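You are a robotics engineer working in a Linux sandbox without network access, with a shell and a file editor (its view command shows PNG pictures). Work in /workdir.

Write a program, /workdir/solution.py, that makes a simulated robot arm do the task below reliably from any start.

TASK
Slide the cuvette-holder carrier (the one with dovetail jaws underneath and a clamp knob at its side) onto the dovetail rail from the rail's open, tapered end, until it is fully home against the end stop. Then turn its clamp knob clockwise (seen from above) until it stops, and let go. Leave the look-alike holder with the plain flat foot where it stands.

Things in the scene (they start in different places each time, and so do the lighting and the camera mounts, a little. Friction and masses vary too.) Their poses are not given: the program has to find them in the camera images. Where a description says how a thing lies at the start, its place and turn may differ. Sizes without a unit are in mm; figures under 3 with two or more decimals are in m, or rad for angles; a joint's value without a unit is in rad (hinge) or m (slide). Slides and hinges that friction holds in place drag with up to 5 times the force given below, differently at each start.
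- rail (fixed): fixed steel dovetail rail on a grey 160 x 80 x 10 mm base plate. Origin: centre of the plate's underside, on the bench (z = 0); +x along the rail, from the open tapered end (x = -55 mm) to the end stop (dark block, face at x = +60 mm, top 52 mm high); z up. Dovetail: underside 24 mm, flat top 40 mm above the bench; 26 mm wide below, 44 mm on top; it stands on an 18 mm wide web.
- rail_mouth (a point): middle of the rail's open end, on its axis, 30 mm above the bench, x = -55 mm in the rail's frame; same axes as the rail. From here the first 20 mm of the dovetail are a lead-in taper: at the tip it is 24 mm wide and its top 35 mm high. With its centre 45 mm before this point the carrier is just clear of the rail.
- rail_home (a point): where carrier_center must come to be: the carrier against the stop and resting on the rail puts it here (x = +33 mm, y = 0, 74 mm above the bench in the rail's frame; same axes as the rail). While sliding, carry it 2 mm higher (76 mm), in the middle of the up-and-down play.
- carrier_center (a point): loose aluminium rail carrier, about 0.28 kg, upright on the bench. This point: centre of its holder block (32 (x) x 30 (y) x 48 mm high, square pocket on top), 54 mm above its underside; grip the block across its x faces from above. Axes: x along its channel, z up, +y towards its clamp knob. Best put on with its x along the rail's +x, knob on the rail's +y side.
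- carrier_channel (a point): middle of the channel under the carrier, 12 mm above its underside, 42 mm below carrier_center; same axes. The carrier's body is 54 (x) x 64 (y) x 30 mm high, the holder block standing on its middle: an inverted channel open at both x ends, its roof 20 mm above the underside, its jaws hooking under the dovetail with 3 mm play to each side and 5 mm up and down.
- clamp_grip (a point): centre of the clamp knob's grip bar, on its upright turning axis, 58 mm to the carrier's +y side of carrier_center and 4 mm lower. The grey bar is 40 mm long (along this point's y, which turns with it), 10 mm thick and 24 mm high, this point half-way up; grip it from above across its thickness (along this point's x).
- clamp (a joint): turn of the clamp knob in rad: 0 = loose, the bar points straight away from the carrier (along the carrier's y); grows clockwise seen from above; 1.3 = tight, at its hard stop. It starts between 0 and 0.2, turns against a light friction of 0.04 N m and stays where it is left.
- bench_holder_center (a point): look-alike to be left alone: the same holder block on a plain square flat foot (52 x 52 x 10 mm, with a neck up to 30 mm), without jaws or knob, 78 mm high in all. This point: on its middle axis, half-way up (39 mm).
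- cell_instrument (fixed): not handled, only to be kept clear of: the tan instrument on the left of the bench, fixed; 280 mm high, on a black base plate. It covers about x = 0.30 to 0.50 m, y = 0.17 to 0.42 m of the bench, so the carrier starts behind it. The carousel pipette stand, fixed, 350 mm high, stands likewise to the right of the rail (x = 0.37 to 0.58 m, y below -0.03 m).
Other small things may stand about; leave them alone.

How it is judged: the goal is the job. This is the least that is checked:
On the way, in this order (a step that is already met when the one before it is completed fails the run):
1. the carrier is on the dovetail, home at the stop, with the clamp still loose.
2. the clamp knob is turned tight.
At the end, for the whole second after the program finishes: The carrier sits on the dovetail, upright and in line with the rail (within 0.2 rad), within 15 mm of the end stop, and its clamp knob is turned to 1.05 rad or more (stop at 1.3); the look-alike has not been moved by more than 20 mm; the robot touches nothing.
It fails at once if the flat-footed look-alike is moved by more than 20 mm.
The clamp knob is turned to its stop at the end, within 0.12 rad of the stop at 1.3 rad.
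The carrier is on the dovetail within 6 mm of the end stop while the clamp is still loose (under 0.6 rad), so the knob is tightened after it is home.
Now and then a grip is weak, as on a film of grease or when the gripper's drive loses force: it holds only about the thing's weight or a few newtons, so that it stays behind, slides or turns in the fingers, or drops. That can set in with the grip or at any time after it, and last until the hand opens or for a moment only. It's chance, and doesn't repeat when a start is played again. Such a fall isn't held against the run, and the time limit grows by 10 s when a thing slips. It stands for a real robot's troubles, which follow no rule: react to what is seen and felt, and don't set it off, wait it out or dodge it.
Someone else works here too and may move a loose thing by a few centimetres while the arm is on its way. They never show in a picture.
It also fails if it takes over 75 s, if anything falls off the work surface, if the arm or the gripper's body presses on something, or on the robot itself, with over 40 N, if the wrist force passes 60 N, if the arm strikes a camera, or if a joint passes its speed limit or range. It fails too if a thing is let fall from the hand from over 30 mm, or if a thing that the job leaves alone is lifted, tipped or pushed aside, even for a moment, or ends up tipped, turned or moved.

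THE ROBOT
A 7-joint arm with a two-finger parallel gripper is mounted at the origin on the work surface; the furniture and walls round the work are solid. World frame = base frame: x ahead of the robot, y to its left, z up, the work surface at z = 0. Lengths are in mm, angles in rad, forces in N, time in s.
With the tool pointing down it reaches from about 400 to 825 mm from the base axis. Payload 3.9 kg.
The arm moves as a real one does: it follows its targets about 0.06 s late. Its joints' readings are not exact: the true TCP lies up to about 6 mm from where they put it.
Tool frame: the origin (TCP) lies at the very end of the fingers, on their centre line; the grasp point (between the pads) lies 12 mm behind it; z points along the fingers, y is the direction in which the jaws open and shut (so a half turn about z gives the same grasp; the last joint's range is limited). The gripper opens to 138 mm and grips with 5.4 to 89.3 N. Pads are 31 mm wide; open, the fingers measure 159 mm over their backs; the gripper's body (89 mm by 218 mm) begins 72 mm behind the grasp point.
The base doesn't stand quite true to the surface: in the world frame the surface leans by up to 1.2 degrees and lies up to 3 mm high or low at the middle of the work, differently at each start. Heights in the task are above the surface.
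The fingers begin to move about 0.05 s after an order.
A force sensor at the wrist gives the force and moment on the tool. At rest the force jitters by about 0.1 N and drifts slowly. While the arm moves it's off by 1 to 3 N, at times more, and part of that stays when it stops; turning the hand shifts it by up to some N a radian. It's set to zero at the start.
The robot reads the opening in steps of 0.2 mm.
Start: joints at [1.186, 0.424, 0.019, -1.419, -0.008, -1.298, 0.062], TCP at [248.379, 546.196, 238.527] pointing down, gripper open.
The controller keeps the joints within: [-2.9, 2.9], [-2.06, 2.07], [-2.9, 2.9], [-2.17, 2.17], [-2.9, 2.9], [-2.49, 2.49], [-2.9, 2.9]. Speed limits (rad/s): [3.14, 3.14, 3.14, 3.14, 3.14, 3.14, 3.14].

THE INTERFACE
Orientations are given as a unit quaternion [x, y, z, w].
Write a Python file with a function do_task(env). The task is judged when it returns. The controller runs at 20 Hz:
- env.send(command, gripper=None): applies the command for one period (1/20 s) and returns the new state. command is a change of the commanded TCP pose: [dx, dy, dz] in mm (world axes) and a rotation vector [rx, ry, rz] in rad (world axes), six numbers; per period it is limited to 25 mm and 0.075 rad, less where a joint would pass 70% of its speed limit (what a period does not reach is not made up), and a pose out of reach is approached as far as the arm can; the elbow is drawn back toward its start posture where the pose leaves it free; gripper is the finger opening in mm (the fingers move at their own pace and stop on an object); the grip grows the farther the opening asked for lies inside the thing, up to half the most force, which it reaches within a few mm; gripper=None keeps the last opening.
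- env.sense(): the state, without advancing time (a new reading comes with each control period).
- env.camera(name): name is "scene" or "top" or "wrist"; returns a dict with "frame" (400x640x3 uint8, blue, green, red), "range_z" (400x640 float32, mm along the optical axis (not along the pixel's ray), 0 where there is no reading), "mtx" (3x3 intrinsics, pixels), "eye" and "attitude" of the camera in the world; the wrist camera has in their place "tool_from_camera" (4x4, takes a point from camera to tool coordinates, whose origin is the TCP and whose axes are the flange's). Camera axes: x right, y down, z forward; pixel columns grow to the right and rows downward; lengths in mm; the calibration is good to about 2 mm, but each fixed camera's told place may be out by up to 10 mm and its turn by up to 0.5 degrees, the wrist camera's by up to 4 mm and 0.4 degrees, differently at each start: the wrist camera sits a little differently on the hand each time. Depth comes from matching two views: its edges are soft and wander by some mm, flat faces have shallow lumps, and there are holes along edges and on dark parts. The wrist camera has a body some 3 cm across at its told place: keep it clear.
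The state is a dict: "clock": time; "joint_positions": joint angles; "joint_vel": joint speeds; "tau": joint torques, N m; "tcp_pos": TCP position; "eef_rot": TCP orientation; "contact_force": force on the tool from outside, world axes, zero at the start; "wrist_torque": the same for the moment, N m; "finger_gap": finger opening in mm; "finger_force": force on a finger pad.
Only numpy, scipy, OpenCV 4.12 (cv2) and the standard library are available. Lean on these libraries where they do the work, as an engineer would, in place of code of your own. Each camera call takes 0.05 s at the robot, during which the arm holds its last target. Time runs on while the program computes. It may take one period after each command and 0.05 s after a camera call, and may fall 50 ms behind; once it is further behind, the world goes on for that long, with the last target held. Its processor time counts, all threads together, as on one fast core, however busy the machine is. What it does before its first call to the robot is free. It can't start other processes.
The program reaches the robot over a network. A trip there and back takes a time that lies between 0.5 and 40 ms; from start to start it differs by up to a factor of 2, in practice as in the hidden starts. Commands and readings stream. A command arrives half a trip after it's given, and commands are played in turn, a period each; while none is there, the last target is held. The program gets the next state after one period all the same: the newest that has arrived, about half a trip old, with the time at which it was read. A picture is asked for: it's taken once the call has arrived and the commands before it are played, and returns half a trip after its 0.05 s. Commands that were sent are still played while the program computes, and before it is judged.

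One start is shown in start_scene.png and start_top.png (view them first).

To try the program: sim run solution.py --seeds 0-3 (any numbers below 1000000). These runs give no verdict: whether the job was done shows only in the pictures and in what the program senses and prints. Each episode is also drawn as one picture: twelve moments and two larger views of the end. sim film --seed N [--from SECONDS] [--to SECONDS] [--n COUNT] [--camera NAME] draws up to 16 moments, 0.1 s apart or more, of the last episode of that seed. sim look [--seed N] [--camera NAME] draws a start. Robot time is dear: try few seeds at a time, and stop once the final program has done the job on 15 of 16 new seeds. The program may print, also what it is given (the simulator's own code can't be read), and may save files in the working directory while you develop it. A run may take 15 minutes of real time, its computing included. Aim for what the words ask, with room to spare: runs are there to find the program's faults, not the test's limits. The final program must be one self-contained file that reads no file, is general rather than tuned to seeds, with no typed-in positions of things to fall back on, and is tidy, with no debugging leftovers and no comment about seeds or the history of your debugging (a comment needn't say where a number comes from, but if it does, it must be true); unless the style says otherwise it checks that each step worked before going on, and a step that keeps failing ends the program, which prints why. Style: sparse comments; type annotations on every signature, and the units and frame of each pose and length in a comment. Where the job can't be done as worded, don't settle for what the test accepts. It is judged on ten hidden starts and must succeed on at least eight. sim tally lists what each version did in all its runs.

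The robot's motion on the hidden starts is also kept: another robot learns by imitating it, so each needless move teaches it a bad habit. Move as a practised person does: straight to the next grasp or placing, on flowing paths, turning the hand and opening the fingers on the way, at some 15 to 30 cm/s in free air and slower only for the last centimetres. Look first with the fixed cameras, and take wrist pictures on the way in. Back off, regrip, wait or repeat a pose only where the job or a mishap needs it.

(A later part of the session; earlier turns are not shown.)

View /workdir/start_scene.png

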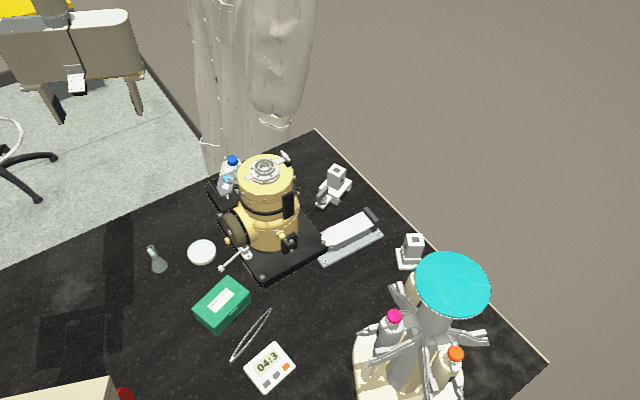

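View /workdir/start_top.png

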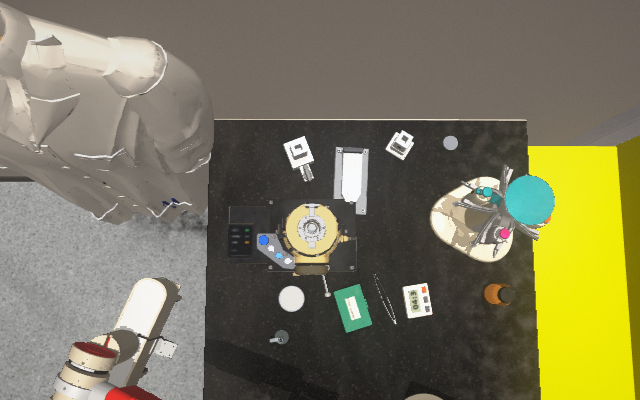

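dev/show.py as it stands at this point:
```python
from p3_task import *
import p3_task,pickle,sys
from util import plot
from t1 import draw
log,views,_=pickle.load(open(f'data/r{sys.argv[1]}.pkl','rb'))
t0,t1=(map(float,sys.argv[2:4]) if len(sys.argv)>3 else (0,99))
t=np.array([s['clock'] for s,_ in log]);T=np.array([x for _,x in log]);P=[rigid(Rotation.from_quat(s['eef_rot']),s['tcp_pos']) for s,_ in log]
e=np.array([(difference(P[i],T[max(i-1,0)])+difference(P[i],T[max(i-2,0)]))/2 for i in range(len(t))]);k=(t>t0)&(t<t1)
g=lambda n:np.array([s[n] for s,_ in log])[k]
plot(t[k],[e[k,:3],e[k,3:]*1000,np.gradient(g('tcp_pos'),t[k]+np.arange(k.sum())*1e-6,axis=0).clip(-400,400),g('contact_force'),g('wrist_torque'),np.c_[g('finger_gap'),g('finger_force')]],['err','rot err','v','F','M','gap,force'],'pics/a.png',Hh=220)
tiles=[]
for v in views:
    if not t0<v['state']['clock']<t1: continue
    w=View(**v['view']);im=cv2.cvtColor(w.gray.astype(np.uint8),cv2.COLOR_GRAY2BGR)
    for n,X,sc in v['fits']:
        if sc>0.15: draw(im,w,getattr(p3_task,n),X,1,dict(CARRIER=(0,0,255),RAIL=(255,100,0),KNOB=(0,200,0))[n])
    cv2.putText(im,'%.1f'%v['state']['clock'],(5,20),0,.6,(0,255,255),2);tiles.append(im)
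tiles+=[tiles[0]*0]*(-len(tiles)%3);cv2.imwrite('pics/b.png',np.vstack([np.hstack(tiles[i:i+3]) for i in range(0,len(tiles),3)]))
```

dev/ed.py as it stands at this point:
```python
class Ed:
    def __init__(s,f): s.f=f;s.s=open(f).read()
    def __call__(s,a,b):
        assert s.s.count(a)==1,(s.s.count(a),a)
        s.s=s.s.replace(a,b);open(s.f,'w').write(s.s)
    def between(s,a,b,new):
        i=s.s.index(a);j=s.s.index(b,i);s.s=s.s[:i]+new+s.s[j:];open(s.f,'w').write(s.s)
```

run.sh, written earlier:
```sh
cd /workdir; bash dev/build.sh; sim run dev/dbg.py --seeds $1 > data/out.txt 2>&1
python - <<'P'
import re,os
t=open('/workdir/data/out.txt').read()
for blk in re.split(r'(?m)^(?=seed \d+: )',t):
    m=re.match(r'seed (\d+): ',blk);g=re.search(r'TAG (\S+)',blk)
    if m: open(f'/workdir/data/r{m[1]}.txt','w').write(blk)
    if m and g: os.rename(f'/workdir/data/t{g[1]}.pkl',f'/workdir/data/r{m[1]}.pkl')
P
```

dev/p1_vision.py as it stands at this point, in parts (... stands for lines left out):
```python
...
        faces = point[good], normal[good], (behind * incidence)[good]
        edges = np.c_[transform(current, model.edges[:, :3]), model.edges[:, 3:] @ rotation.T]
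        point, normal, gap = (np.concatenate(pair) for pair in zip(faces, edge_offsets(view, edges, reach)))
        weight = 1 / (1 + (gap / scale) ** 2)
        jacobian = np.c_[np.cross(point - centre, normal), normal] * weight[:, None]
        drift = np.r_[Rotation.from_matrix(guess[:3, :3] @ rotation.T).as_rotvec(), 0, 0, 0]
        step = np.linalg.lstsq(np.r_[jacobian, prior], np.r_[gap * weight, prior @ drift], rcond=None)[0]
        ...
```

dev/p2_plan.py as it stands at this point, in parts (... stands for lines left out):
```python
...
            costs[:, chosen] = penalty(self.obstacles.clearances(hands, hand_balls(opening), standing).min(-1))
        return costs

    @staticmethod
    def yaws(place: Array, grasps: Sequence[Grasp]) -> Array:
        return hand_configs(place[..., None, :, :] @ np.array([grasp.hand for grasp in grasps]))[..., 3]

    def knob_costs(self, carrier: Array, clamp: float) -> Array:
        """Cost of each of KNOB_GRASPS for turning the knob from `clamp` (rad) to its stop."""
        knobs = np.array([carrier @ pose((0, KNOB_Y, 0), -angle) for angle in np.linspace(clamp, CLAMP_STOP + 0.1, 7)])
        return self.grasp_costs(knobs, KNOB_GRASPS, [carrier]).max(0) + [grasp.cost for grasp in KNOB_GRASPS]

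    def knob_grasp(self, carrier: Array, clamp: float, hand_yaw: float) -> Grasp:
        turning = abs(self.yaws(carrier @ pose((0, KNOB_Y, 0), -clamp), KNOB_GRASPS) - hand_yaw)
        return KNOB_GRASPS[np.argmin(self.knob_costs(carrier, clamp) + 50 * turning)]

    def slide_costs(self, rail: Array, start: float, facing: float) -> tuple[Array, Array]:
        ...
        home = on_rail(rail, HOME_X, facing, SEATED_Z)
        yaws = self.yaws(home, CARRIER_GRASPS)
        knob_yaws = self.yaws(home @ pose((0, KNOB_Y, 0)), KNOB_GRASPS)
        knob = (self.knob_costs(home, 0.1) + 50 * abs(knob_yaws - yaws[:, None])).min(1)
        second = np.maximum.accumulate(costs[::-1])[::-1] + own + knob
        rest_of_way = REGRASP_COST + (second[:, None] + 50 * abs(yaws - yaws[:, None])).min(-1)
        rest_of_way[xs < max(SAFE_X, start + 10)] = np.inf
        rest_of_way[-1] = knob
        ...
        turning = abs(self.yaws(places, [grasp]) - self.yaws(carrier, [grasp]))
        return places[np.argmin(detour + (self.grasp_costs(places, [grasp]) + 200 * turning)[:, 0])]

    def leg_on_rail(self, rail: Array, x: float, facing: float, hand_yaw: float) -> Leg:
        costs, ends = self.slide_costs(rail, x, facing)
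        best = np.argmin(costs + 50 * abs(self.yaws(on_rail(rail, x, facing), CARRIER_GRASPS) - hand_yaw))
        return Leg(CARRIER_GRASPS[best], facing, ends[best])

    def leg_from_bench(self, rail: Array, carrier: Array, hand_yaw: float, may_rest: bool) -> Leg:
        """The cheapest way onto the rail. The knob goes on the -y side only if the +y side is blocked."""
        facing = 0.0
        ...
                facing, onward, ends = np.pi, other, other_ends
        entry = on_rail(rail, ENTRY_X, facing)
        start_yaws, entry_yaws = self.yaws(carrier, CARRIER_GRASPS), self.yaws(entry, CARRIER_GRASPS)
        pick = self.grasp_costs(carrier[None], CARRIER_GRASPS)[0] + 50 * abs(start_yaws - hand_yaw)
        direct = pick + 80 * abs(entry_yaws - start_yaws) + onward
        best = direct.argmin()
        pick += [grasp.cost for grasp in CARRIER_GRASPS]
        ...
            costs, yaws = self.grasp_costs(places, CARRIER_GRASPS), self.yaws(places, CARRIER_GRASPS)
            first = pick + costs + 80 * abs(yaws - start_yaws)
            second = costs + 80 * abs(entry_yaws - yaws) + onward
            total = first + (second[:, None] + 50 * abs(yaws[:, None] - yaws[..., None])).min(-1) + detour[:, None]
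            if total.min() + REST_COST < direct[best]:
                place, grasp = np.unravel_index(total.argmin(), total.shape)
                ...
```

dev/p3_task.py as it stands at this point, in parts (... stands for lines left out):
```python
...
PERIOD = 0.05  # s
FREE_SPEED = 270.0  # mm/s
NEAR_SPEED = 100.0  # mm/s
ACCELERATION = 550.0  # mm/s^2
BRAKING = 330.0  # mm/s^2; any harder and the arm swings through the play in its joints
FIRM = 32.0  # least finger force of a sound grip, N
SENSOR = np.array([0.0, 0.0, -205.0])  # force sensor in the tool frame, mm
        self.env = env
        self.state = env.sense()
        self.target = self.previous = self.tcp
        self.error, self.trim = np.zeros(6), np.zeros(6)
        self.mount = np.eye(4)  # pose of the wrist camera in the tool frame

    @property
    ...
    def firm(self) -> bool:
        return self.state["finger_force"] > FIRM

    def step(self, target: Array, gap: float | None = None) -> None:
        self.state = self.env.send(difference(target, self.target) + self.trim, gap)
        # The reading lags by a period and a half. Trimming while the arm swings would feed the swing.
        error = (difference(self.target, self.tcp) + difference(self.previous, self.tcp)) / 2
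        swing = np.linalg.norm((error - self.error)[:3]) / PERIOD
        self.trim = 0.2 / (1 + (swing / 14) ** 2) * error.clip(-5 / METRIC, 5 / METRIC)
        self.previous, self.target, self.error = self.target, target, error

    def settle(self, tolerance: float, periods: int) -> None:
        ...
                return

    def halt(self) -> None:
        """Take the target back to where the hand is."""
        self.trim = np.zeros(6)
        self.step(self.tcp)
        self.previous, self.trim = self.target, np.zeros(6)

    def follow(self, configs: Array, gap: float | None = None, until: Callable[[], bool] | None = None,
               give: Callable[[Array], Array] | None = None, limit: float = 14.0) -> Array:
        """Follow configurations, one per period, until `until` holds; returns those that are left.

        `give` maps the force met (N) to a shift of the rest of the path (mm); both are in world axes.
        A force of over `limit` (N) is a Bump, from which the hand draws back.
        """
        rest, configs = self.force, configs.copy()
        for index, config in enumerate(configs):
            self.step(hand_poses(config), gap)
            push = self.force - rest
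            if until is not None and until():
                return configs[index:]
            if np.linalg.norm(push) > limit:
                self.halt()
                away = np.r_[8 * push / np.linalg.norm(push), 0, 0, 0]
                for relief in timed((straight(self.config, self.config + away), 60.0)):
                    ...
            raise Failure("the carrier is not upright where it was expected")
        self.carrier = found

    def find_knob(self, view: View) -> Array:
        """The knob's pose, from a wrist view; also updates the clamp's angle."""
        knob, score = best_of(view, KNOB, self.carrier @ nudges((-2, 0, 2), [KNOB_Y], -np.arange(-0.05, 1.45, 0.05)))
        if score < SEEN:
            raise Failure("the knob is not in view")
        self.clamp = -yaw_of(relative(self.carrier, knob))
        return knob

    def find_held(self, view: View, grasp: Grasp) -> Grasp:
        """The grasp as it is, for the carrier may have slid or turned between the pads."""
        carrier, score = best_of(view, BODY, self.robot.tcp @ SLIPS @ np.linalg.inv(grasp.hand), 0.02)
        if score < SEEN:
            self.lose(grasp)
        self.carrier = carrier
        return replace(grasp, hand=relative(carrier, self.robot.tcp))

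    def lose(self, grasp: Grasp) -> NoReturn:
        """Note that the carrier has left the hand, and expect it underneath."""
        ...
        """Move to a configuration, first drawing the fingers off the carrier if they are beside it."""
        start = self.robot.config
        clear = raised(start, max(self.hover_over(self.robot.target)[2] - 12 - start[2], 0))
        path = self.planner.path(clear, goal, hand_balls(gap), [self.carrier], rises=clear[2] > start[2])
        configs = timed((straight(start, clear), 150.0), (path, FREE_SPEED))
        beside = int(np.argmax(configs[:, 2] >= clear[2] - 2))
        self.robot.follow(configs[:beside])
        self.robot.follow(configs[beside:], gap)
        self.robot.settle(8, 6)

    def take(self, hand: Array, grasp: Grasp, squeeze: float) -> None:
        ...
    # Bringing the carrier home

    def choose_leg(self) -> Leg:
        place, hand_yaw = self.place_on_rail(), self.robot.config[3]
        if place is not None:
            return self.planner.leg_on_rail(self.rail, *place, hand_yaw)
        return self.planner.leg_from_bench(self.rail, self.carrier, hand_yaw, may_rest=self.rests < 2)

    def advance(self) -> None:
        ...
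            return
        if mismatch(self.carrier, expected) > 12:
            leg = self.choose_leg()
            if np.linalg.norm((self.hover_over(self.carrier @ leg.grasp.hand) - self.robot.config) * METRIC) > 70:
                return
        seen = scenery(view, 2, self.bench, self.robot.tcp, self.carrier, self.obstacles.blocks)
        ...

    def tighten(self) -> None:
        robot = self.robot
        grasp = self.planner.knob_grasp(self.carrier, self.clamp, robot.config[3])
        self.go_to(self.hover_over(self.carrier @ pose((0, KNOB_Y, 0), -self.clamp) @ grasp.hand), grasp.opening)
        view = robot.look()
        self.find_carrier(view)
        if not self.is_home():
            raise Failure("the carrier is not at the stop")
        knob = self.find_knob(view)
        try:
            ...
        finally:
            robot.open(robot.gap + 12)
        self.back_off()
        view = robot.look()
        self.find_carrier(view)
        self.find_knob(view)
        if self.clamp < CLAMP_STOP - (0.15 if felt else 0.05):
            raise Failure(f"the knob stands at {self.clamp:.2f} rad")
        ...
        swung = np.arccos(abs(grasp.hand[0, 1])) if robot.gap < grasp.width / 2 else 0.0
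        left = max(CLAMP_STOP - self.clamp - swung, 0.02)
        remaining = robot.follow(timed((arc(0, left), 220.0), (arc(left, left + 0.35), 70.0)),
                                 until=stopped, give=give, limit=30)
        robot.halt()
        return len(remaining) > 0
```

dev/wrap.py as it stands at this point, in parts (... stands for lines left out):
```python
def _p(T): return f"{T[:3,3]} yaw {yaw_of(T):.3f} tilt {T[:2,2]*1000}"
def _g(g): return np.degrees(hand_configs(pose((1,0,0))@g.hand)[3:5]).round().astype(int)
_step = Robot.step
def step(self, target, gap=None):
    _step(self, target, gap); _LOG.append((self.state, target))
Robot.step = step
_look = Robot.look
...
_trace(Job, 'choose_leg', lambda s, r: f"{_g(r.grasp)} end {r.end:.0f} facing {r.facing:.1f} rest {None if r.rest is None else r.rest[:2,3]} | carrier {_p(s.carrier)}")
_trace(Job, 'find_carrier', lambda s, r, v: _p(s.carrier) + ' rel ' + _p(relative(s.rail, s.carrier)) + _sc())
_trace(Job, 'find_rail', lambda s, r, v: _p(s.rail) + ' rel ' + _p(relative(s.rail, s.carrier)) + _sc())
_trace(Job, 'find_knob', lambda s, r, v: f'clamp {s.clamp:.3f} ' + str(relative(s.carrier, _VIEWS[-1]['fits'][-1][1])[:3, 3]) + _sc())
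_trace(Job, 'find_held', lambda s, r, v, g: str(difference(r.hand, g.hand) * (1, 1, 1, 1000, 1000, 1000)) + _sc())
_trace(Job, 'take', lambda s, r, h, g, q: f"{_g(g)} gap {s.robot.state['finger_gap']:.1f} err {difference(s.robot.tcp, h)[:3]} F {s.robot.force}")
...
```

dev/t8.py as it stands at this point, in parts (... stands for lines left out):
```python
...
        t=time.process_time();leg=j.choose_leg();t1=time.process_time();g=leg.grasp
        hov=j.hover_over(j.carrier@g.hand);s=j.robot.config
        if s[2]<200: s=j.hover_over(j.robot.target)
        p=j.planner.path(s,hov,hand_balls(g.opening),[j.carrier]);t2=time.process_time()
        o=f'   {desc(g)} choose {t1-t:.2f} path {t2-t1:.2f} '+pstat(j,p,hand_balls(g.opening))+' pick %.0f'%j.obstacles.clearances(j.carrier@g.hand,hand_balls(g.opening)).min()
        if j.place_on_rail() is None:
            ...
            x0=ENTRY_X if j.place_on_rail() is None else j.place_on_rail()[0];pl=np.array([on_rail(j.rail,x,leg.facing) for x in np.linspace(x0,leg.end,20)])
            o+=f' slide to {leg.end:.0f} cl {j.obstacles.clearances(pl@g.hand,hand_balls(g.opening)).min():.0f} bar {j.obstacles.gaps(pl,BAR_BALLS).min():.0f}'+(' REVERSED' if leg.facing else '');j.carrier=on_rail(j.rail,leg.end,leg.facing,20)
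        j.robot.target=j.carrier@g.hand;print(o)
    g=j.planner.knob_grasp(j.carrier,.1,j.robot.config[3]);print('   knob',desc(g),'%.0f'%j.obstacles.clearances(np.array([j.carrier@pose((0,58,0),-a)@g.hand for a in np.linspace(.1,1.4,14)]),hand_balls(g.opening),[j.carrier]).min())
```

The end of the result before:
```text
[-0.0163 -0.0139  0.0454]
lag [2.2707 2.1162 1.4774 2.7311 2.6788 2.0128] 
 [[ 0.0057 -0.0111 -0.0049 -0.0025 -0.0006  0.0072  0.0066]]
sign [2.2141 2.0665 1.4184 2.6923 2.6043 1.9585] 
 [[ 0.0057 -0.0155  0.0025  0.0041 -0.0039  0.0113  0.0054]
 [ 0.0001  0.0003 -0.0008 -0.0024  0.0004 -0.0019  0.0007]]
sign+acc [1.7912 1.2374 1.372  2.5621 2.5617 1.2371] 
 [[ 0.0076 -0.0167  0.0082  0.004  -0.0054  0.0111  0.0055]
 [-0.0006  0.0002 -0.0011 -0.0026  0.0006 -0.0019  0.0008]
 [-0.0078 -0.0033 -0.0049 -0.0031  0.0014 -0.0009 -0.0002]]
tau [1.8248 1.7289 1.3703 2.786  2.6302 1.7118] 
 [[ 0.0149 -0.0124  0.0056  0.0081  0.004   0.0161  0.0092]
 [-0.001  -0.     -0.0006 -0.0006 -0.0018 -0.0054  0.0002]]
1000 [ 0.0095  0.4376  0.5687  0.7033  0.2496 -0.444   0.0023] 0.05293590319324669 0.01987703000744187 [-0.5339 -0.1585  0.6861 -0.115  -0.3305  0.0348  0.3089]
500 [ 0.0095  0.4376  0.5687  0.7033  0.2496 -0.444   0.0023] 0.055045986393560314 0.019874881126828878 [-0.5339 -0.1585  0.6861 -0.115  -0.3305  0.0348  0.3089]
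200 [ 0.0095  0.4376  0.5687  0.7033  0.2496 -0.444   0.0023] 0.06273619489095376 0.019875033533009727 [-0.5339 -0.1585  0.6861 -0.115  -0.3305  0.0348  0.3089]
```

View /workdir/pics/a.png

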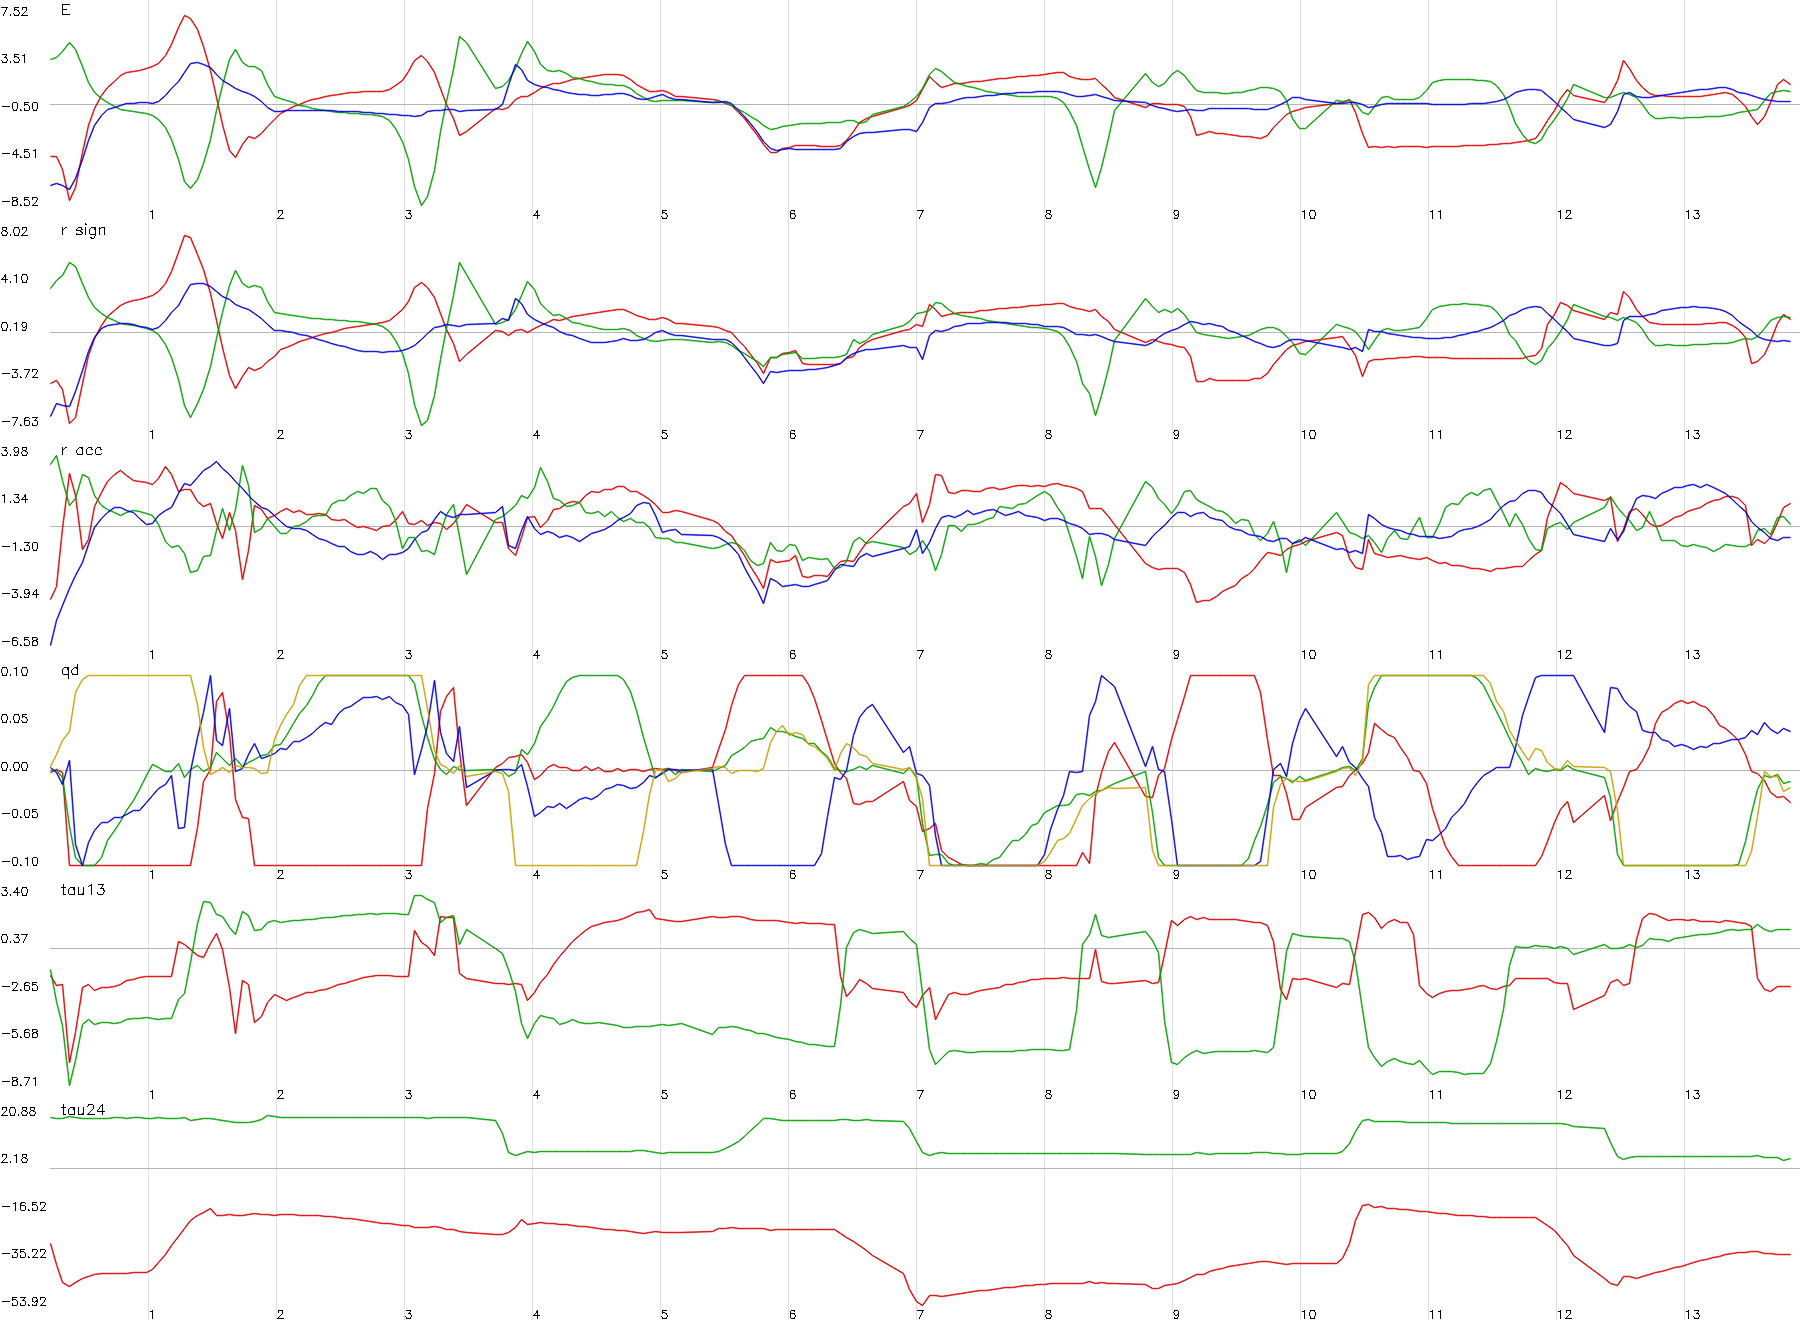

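```bash
cd /workdir; python dev/show.py 8
```

View /workdir/pics/b.png

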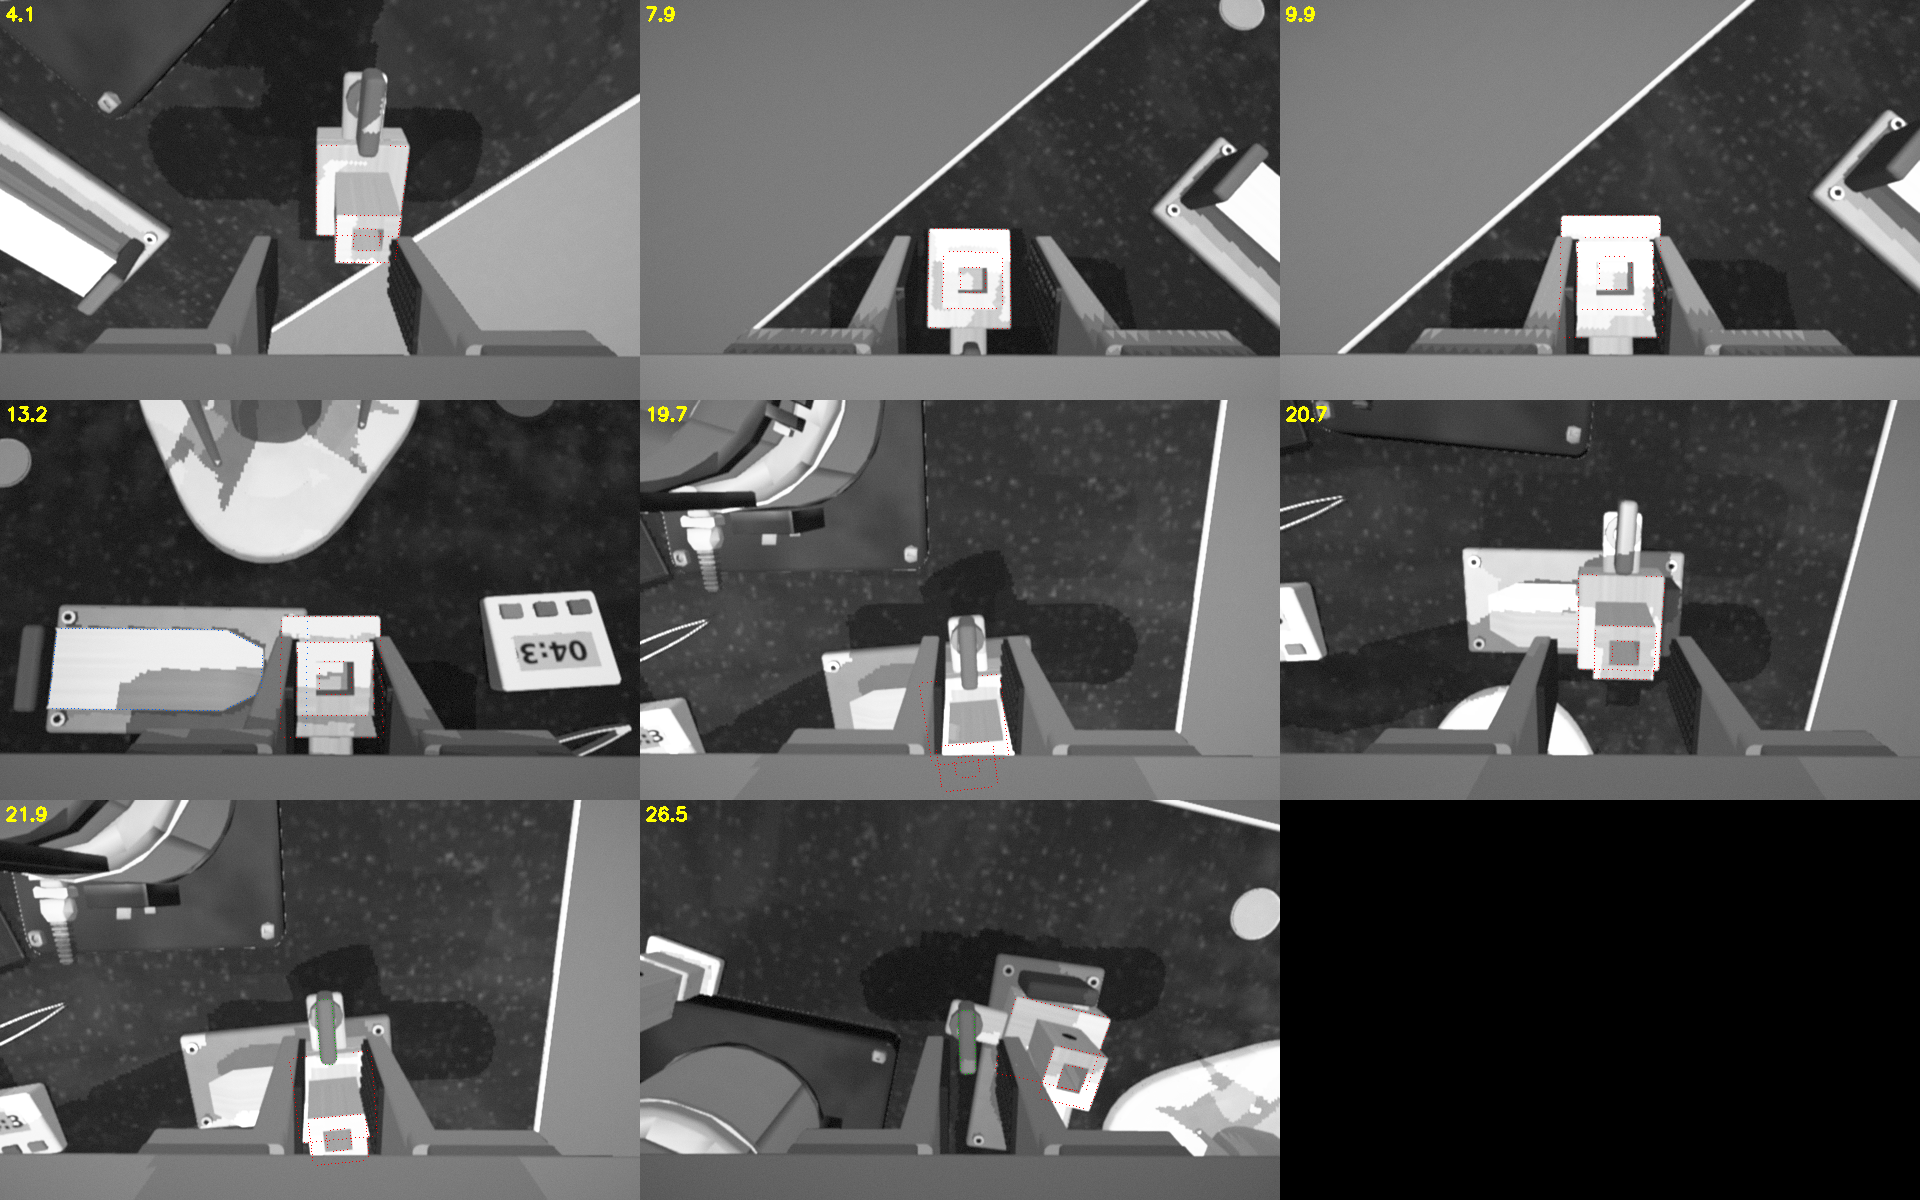

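```bash
cd /workdir/dev; python - <<'E'
from ed import Ed
r=Ed('p1_vision.py')
r("        weight = 1 / (1 + (gap / scale) ** 2)\n","        weight = np.where(np.arange(len(gap)) < good.sum(), 1.8, 1) / (1 + (gap / scale) ** 2)\n")
r=Ed('p2_plan.py')
r("hand_yaw: float, may_rest: bool) -> Leg:","hand: Array, may_rest: bool) -> Leg:")
r("""        pick = self.grasp_costs(carrier[None], CARRIER_GRASPS)[0] + 50 * abs(start_yaws - hand_yaw)
""","""        pick = self.grasp_costs(carrier[None], CARRIER_GRASPS)[0] + self.reorienting(carrier, CARRIER_GRASPS, hand)
""")
r("""    def knob_costs(""","""    @staticmethod
    def reorienting(place: Array, grasps: Sequence[Grasp], hand: Array) -> Array:
        \"\"\"Cost of turning from the configuration `hand` into each grasp; on a long way there, most of it is free.\"\"\"
        change = abs(hand_configs(place @ np.array([grasp.hand for grasp in grasps])) - hand) * METRIC
        turning = np.linalg.norm(change[:, 3:], axis=1)
        return 0.25 * turning + 0.5 * (turning - np.linalg.norm(change[:, :3], axis=1)).clip(0)

    def knob_costs(""")
r("""    def knob_grasp(self, carrier: Array, clamp: float, hand_yaw: float) -> Grasp:
        turning = abs(self.yaws(carrier @ pose((0, KNOB_Y, 0), -clamp), KNOB_GRASPS) - hand_yaw)
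        return KNOB_GRASPS[np.argmin(self.knob_costs(carrier, clamp) + 50 * turning)]""","""    def knob_grasp(self, carrier: Array, clamp: float, hand: Array) -> Grasp:
        turning = self.reorienting(carrier @ pose((0, KNOB_Y, 0), -clamp), KNOB_GRASPS, hand)
        return KNOB_GRASPS[np.argmin(self.knob_costs(carrier, clamp) + turning)]""")
r("facing: float, hand_yaw: float) -> Leg:","facing: float, hand: Array) -> Leg:")
r("costs + 50 * abs(self.yaws(on_rail(rail, x, facing), CARRIER_GRASPS) - hand_yaw))","costs + self.reorienting(on_rail(rail, x, facing), CARRIER_GRASPS, hand))")
r("(self.knob_costs(home, 0.1) + 50 *","(self.knob_costs(home, 0.1) + 120 *")
r("(second[:, None] + 50 * abs(yaws - yaws[:, None]))","(second[:, None] + 120 * abs(yaws - yaws[:, None]))")
r("(second[:, None] + 50 * abs(yaws[:, None] - yaws[..., None]))","(second[:, None] + 120 * abs(yaws[:, None] - yaws[..., None]))")
r=Ed('p3_task.py')
r("ACCELERATION = 550.0","ACCELERATION = 500.0")
r("BRAKING = 330.0  # mm/s^2; any harder and the arm swings through the play in its joints","BRAKING = 380.0  # mm/s^2")
r("""        self.error, self.trim = np.zeros(6), np.zeros(6)
""","""        self.error, self.trim, self.lead = np.zeros(6), np.zeros(6), np.zeros(6)
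""")
r("""    def step(self, target: Array, gap: float | None = None) -> None:
        self.state = self.env.send(difference(target, self.target) + self.trim, gap)
""","""    def step(self, target: Array, gap: float | None = None, acceleration: Sequence[float] = (0, 0, 0)) -> None:
        \"\"\"Command a TCP pose for one period, leading by the arm's give under the path's acceleration (mm/s^2).\"\"\"
        across = np.cross((0, 0, 1), target[:3, 3])
        lead = np.r_[0.003 * np.asarray(acceleration) + 0.004 * across * (across @ acceleration) / (across @ across), 0, 0, 0]
        self.state = self.env.send(difference(target, self.target) + self.trim + lead - self.lead, gap)
""")
r("error.clip(-5 / METRIC, 5 / METRIC)\n        self.previous, self.target, self.error = self.target, target, error","error.clip(-4 / METRIC, 4 / METRIC)\n        self.previous, self.target, self.error, self.lead = self.target, target, error, lead")
r("""        rest, configs = self.force, configs.copy()
        for index, config in enumerate(configs):
            self.step(hand_poses(config), gap)
""","""        rest, configs = self.force, configs.copy()
        accelerations = np.zeros((len(configs), 3))
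        accelerations[1:-1] = np.diff(configs[:, :3], 2, axis=0) / PERIOD ** 2
        for index, config in enumerate(configs):
            if not trimmed:
                self.trim = np.zeros(6)
            self.step(hand_poses(config), gap, accelerations[index])
""")
r("give: Callable[[Array], Array] | None = None, limit: float = 14.0) -> Array:","give: Callable[[Array], Array] | None = None, trimmed: bool = True, limit: float = 14.0) -> Array:")
r("""        \"\"\"Take the target back to where the hand is.\"\"\"
        self.trim = np.zeros(6)
        self.step(self.tcp)
""","""        \"\"\"Take the target back to where the hand is, which eases any contact.\"\"\"
        self.trim = np.zeros(6)
        self.step(self.tcp)
""")
r("""        path = self.planner.path(clear, goal, hand_balls(gap), [self.carrier], rises=clear[2] > start[2])
        configs = timed((straight(start, clear), 150.0), (path, FREE_SPEED))
        beside = int(np.argmax(configs[:, 2] >= clear[2] - 2))
        self.robot.follow(configs[:beside])
        self.robot.follow(configs[beside:], gap)
""","""        path = self.planner.path(clear, goal, hand_balls(gap), [self.carrier], rises=clear[2] > start[2], sinks=True)
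        configs = timed((straight(start, clear), 150.0), (path, FREE_SPEED))
        if clear[2] > start[2]:
            configs = self.robot.follow(configs, until=lambda: self.robot.config[2] > clear[2])[1:]
        self.robot.follow(configs, gap)
""")
r.between("    def find_knob(","    def find_held(",'''    def find_knob(self, view: View) -> Array:
        """The knob's pose, from a wrist view that may show little else; updates the carrier's pose and the clamp."""
        poses = self.carrier @ nudges(np.arange(-9, 10, 1.5), KNOB_Y + np.arange(-4, 5, 2), -np.arange(-0.1, 1.6, 0.07))
        knob, score = best_of(view, KNOB, poses)
        if score < 2 * SEEN:
            self.find_carrier(view)
            raise Failure("the knob is not where it was expected")
        pinned = self.carrier.copy()
        pinned[:3, 3] = knob[:3, 3]
        twists = sorted(np.linspace(-0.16, 0.16, 17), key=abs)
        body, _ = best_of(view, BODY, pinned @ nudges([0], [0], twists) @ pose((0, -KNOB_Y, 0)))
        self.carrier = pinned @ pose(yaw=yaw_of(relative(pinned, body))) @ pose((0, -KNOB_Y, 0))
        self.clamp = -yaw_of(relative(self.carrier, knob))
        return knob

''')
r("place, hand_yaw = self.place_on_rail(), self.robot.config[3]","place, hand = self.place_on_rail(), self.robot.config")
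r("*place, hand_yaw)","*place, hand)");r("self.carrier, hand_yaw, may_rest","self.carrier, hand, may_rest")
r("self.clamp, robot.config[3])","self.clamp, robot.config)")
r("* METRIC) > 70:","* METRIC) > 110:")
r("""        view = robot.look()
        self.find_carrier(view)
        if not self.is_home():
            raise Failure("the carrier is not at the stop")
        knob = self.find_knob(view)
""","""        knob = self.find_knob(robot.look())
        if not self.is_home():
            raise Failure("the carrier is not at the stop")
""")
r("""        view = robot.look()
        self.find_carrier(view)
        self.find_knob(view)
""","""        self.find_knob(robot.look())
""")
r("until=stopped, give=give, limit=30)","until=stopped, give=give, trimmed=False, limit=30)")
r=Ed('wrap.py')
r("def step(self, target, gap=None):\n    _step(self, target, gap)","def step(self, target, *a):\n    _step(self, target, *a)")
r("""str(relative(s.carrier, _VIEWS[-1]['fits'][-1][1])[:3, 3])""","""_p(relative(s.rail, s.carrier)) + str(relative(s.carrier, _VIEWS[-1]['fits'][-1][1])[:3, 3])""")
r=Ed('t8.py');r("j.robot.config[3])","j.robot.config)");r("j.rested","j.rests");r("hand_balls(g.opening),[j.carrier]);t2","hand_balls(g.opening),[j.carrier],sinks=True);t2")
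E
cd ..; bash dev/run.sh 0,14,18,26; cat data/out.txt; python dev/show.py 14
```

View /workdir/pics/a.png

```text
seed 0: ran (22.74 s, 0.52 s of it while the program computed)
  peaks (forces smoothed over 0.04 s; joint_speed as a share of its limit): {'wrist_N': 9.86, 'joint_speed': 0.45}
  printed:
       0.00- 0.00 choose_leg [0 0] end -14 facing 0.0 rest None | carrier [586.14 266.84   5.34] yaw -0.383 tilt [  1.96 -10.86]
       0.00- 3.71 go_to 
       3.77- 3.77 find_carrier [589.08 269.22   6.57] yaw -0.370 tilt [ -5.38 -18.66] rel [-24.34 194.36   1.22] yaw -0.236 tilt [-5.99 -8.76] score 0.85
       3.77- 4.92 take [0 0] gap 29.8 err [-0.73 -0.59 -1.79] F [ 0.56 -1.23  2.18]
       5.47- 5.47 find_held [-1.97 -0.28 -2.22 -5.17  8.15  7.14] score 0.61
       4.92- 8.82 carry 
       8.93- 8.93 find_held [-0.27 -0.04 -0.26 -0.98  2.79 -1.14] score 0.61
       8.93- 8.93 find_rail [592.23  72.6    4.86] yaw -0.128 tilt [  1.17 -10.52] rel [-89.82   0.93  23.07] yaw -0.015 tilt [-11.4   -6.16] score 0.61 0.64
       8.93-10.33 slide at [-14.33  -0.11  20.71] F [ 1.6  -0.92 -3.14]
      10.48-10.48 choose_leg [ 0 -8] end 33 facing 0.0 rest None | carrier [578.04  74.22  24.89] yaw -0.128 tilt [  1.17 -10.52]
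      10.48-11.98 go_to 
      12.04-12.04 find_carrier [576.24  73.94  24.96] yaw -0.117 tilt [ -4.93 -18.26] rel [-16.08  -0.51  20.07] yaw 0.011 tilt [-5.06 -8.46] score 0.78
      12.04-13.19 take [ 0 -8] gap 29.8 err [ 0.12  0.42 -0.42] F [ 1.   -1.49 -0.22]
      13.26-13.26 find_held [-0.71 -0.13 -0.3   1.61  9.69 -4.07] score 0.58
      13.26-14.56 slide at [32.91  0.35 20.85] F [-7.05 -0.67  3.34]
      14.71-16.81 go_to 
      16.87-16.87 find_knob clamp 0.020 [32.19 -2.25 19.74] yaw 0.015 tilt [0. 0.][-0.17  1.92 -0.37] score 1.00 0.24
      16.87-18.27 take [ 35 -24] gap 35.8 err [-0.24 -0.76 -0.1 ] F [ 0.66 -0.07  0.91]
      18.27-20.32 turn felt True F [-1.67  3.21  0.97] shift [1.29 3.96 1.2 ]
      21.43-21.43 find_knob clamp 1.336 [29.02  1.38 21.03] yaw -0.090 tilt [0. 0.][-0.68 -0.27 -0.14] score 0.98 0.73
    TAG 363.6702 end 21.4333
seed 14: ran (21.4 s, 0.68 s of it while the program computed)
  peaks (forces smoothed over 0.04 s; joint_speed as a share of its limit): {'wrist_N': 10.38, 'joint_speed': 0.42}
  printed:
       0.00- 0.00 choose_leg [90 -8] end 33 facing 0.0 rest None | carrier [590.78 283.55   2.6 ] yaw 0.643 tilt [-7.02  8.56]
       0.00- 3.87 go_to 
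       3.93- 3.93 find_carrier [593.76 277.92   4.18] yaw 0.634 tilt [-12.64   7.61] rel [ 68.63 177.91   1.46] yaw 0.536 tilt [-4.19 -0.31] score 0.87
       3.93- 5.18 take [90 -8] gap 31.9 err [ 0.53 -0.89  0.23] F [ 0.31  0.53 -2.6 ]
       5.74- 5.74 find_held [ 0.02 -1.5   0.26  1.72  1.13 -8.88] score 0.59
       5.18- 9.94 carry 
      10.41-10.41 find_held [-0.01  0.27 -0.4  16.42 -1.84 -2.18] score 0.60
      10.41-10.41 find_rail [544.72  88.28   5.64] yaw 0.086 tilt [-8.46  8.7 ] rel [-92.37   5.21  16.96] yaw 0.024 tilt [ 8.51 18.07] score 0.60 0.68
      10.41-12.81 slide at [32.03  0.24 20.4 ] F [-8.12  0.01  2.56]
      13.01-15.76 go_to 
      15.82-15.82 find_knob clamp 0.124 [31.76  1.7  19.11] yaw -0.000 tilt [0. 0.][ 0.79 -0.42  0.15] score 0.88 0.59
      15.82-17.07 take [20  8] gap 38.9 err [-0.14 -0.19 -1.09] F [0.1  0.81 0.02]
      17.07-18.98 turn felt True F [-3.06  0.01  2.33] shift [ 1.21 -1.23 -1.31]
      20.09-20.09 find_knob clamp 1.297 [27.88  0.15 19.59] yaw -0.091 tilt [0. 0.][-0.01  0.06  0.25] score 0.88 0.84
    TAG 323.2181 end 20.0917
seed 18: ran (21.02 s, 0.62 s of it while the program computed)
  peaks (forces smoothed over 0.04 s; joint_speed as a share of its limit): {'wrist_N': 8.36, 'joint_speed': 0.34}; upsets: ['carrier was moved 35 mm at 2.4 s']
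  printed:
       0.00- 0.00 choose_leg [-90  16] end 33 facing 0.0 rest [577.5 188.4] | carrier [529.42 247.49   9.67] yaw 1.970 tilt [-14.62  -9.75]
       0.00- 3.33 go_to 
       3.40- 3.40 find_carrier [566.77 259.62  10.45] yaw 1.970 tilt [-24.58  -2.98] rel [ 33.59 184.16  -0.12] yaw 2.077 tilt [-9.62  5.72] score 0.76
       3.40- 3.40 choose_leg [-90   0] end 33 facing 0.0 rest None | carrier [566.77 259.62  10.45] yaw 1.970 tilt [-24.58  -2.98]
       3.40- 5.50 take [-90   0] gap 31.9 err [-0.07 -0.09 -1.25] F [0.4  0.01 1.53]
       6.03- 6.03 find_held [-0.13 -0.82 -0.74  5.64  7.07 11.11] score 0.64
       5.50- 9.53 carry 
       9.99- 9.99 find_held [ 0.13  0.   -0.22 -0.18 -6.02  5.89] score 0.65
       9.99- 9.99 find_rail [517.04  74.75   8.83] yaw -0.111 tilt [-16.17  -9.54] rel [-96.44   2.89  17.81] yaw -0.015 tilt [ 8.96 10.29] score 0.65 0.79
       9.99-12.54 slide at [33.57 -0.37 20.24] F [-6.64 -0.5   3.82]
      12.74-15.34 go_to 
      15.41-15.41 find_knob clamp 0.165 [32.93  0.82 19.39] yaw -0.009 tilt [0. 0.][0.75 0.57 0.66] score 0.92 0.70
      15.41-16.71 take [0 0] gap 39.4 err [-0.26 -0.11  0.33] F [ 1.05 -0.09  0.75]
      16.71-18.61 turn felt True F [-0.82 -0.96  4.19] shift [2.42 0.17 0.17]
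      19.72-19.72 find_knob clamp 1.281 [29.2   0.22 19.69] yaw -0.117 tilt [0. 0.][0.7  0.11 0.58] score 0.97 0.84
    TAG 309.1925 end 19.7167
seed 26: ran (29.56 s, 0.75 s of it while the program computed)
  peaks (forces smoothed over 0.04 s; joint_speed as a share of its limit): {'wrist_N': 9.85, 'joint_speed': 0.43}
  printed:
       0.00- 0.00 choose_leg [-90   0] end 33 facing 0.0 rest [589.37 209.58] | carrier [553.94 302.89   0.69] yaw 1.352 tilt [7.1 3.1]
       0.00- 3.71 go_to 
       3.77- 3.77 find_carrier [555.84 303.75   2.08] yaw 1.352 tilt [-1.08  2.1 ] rel [-23.99 264.75   1.27] yaw 1.304 tilt [-7.41  0.04] score 0.84
       3.77- 4.92 take [-90   0] gap 31.9 err [-0.32 -0.08 -1.12] F [-0.57  0.37  2.9 ]
       5.38- 5.38 find_held [-0.08  0.11 -1.21  0.1   0.29  1.35] score 0.63
       4.92- 8.18 carry 
       8.18- 8.68 set_down 
       8.88- 8.88 choose_leg [-90  -8] end -4 facing 0.0 rest None | carrier [589.37 209.58   0.72] yaw 0.828 tilt [6.33 2.99]
       8.88-10.63 go_to 
      10.69-10.69 find_carrier [589.96 209.08   2.85] yaw 0.833 tilt [-3.73  3.1 ] rel [  5.52 168.54   2.03] yaw 0.784 tilt [-10.     1.17] score 0.79
      10.69-11.84 take [-90  -8] gap 31.9 err [0.02 0.32 0.21] F [-0.34 -0.02  0.9 ]
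      12.38-12.38 find_held [-0.16 -0.71  0.4   8.76  8.03  7.61] score 0.62
      11.84-15.12 carry 
      15.34-15.34 find_held [ 0.05  0.06 -0.02 -4.95 -3.37 -0.82] score 0.61
      15.34-15.34 find_rail [586.25  43.69   4.18] yaw 0.080 tilt [5.78 2.57] rel [-81.55   0.98  17.44] yaw -0.034 tilt [-2.47  2.9 ] score 0.61 0.38
      15.34-16.84 slide at [-4.44 -2.77 20.7 ] F [-0.72 -5.05 -5.76]
      17.04-17.04 choose_leg [ 0 -8] end 33 facing 0.0 rest None | carrier [581.94  43.39  24.21] yaw 0.080 tilt [5.78 2.57]
      17.04-19.49 go_to 
      19.56-19.56 find_carrier [581.44  40.5   24.03] yaw 0.085 tilt [ 7.04 -1.28] rel [-5.17 -2.84 19.81] yaw 0.005 tilt [ 0.95 -3.94] score 0.78
      19.56-20.71 take [ 0 -8] gap 29.8 err [-0.96 -0.17 -0.45] F [ 0.6  -0.03  0.77]
      20.77-20.77 find_held [-1.1  -0.02 -0.17  5.07  0.17 -0.65] score 0.58
      20.77-21.77 slide at [34.08 -3.63 19.88] F [-1.33 -8.26 -2.41]
      21.93-23.98 go_to 
      24.04-24.04 find_knob clamp 0.056 [33.69 -5.72 18.55] yaw -0.034 tilt [0. 0.][ 0.12 -0.17  0.89] score 1.00 0.35
      24.04-25.29 take [35 -8] gap 35.2 err [-0.51  0.1  -0.05] F [0.13 0.27 0.81]
      25.29-27.14 turn felt True F [-1.9  -0.42  3.98] shift [ 2.6   1.92 -0.01]
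      28.26-28.26 find_knob clamp 1.302 [31.87 -4.55 19.72] yaw -0.127 tilt [0. 0.][-0.43 -0.17  0.28] score 1.00 0.84
    TAG 340.1107 end 28.2583
seed 0 drawn, picture: /workdir/pics/film_39_0.png
seed 14 drawn, picture: /workdir/pics/film_39_14.png
seed 18 drawn, picture: /workdir/pics/film_39_18.png
seed 26 drawn, picture: /workdir/pics/film_39_26.png
4 run
```

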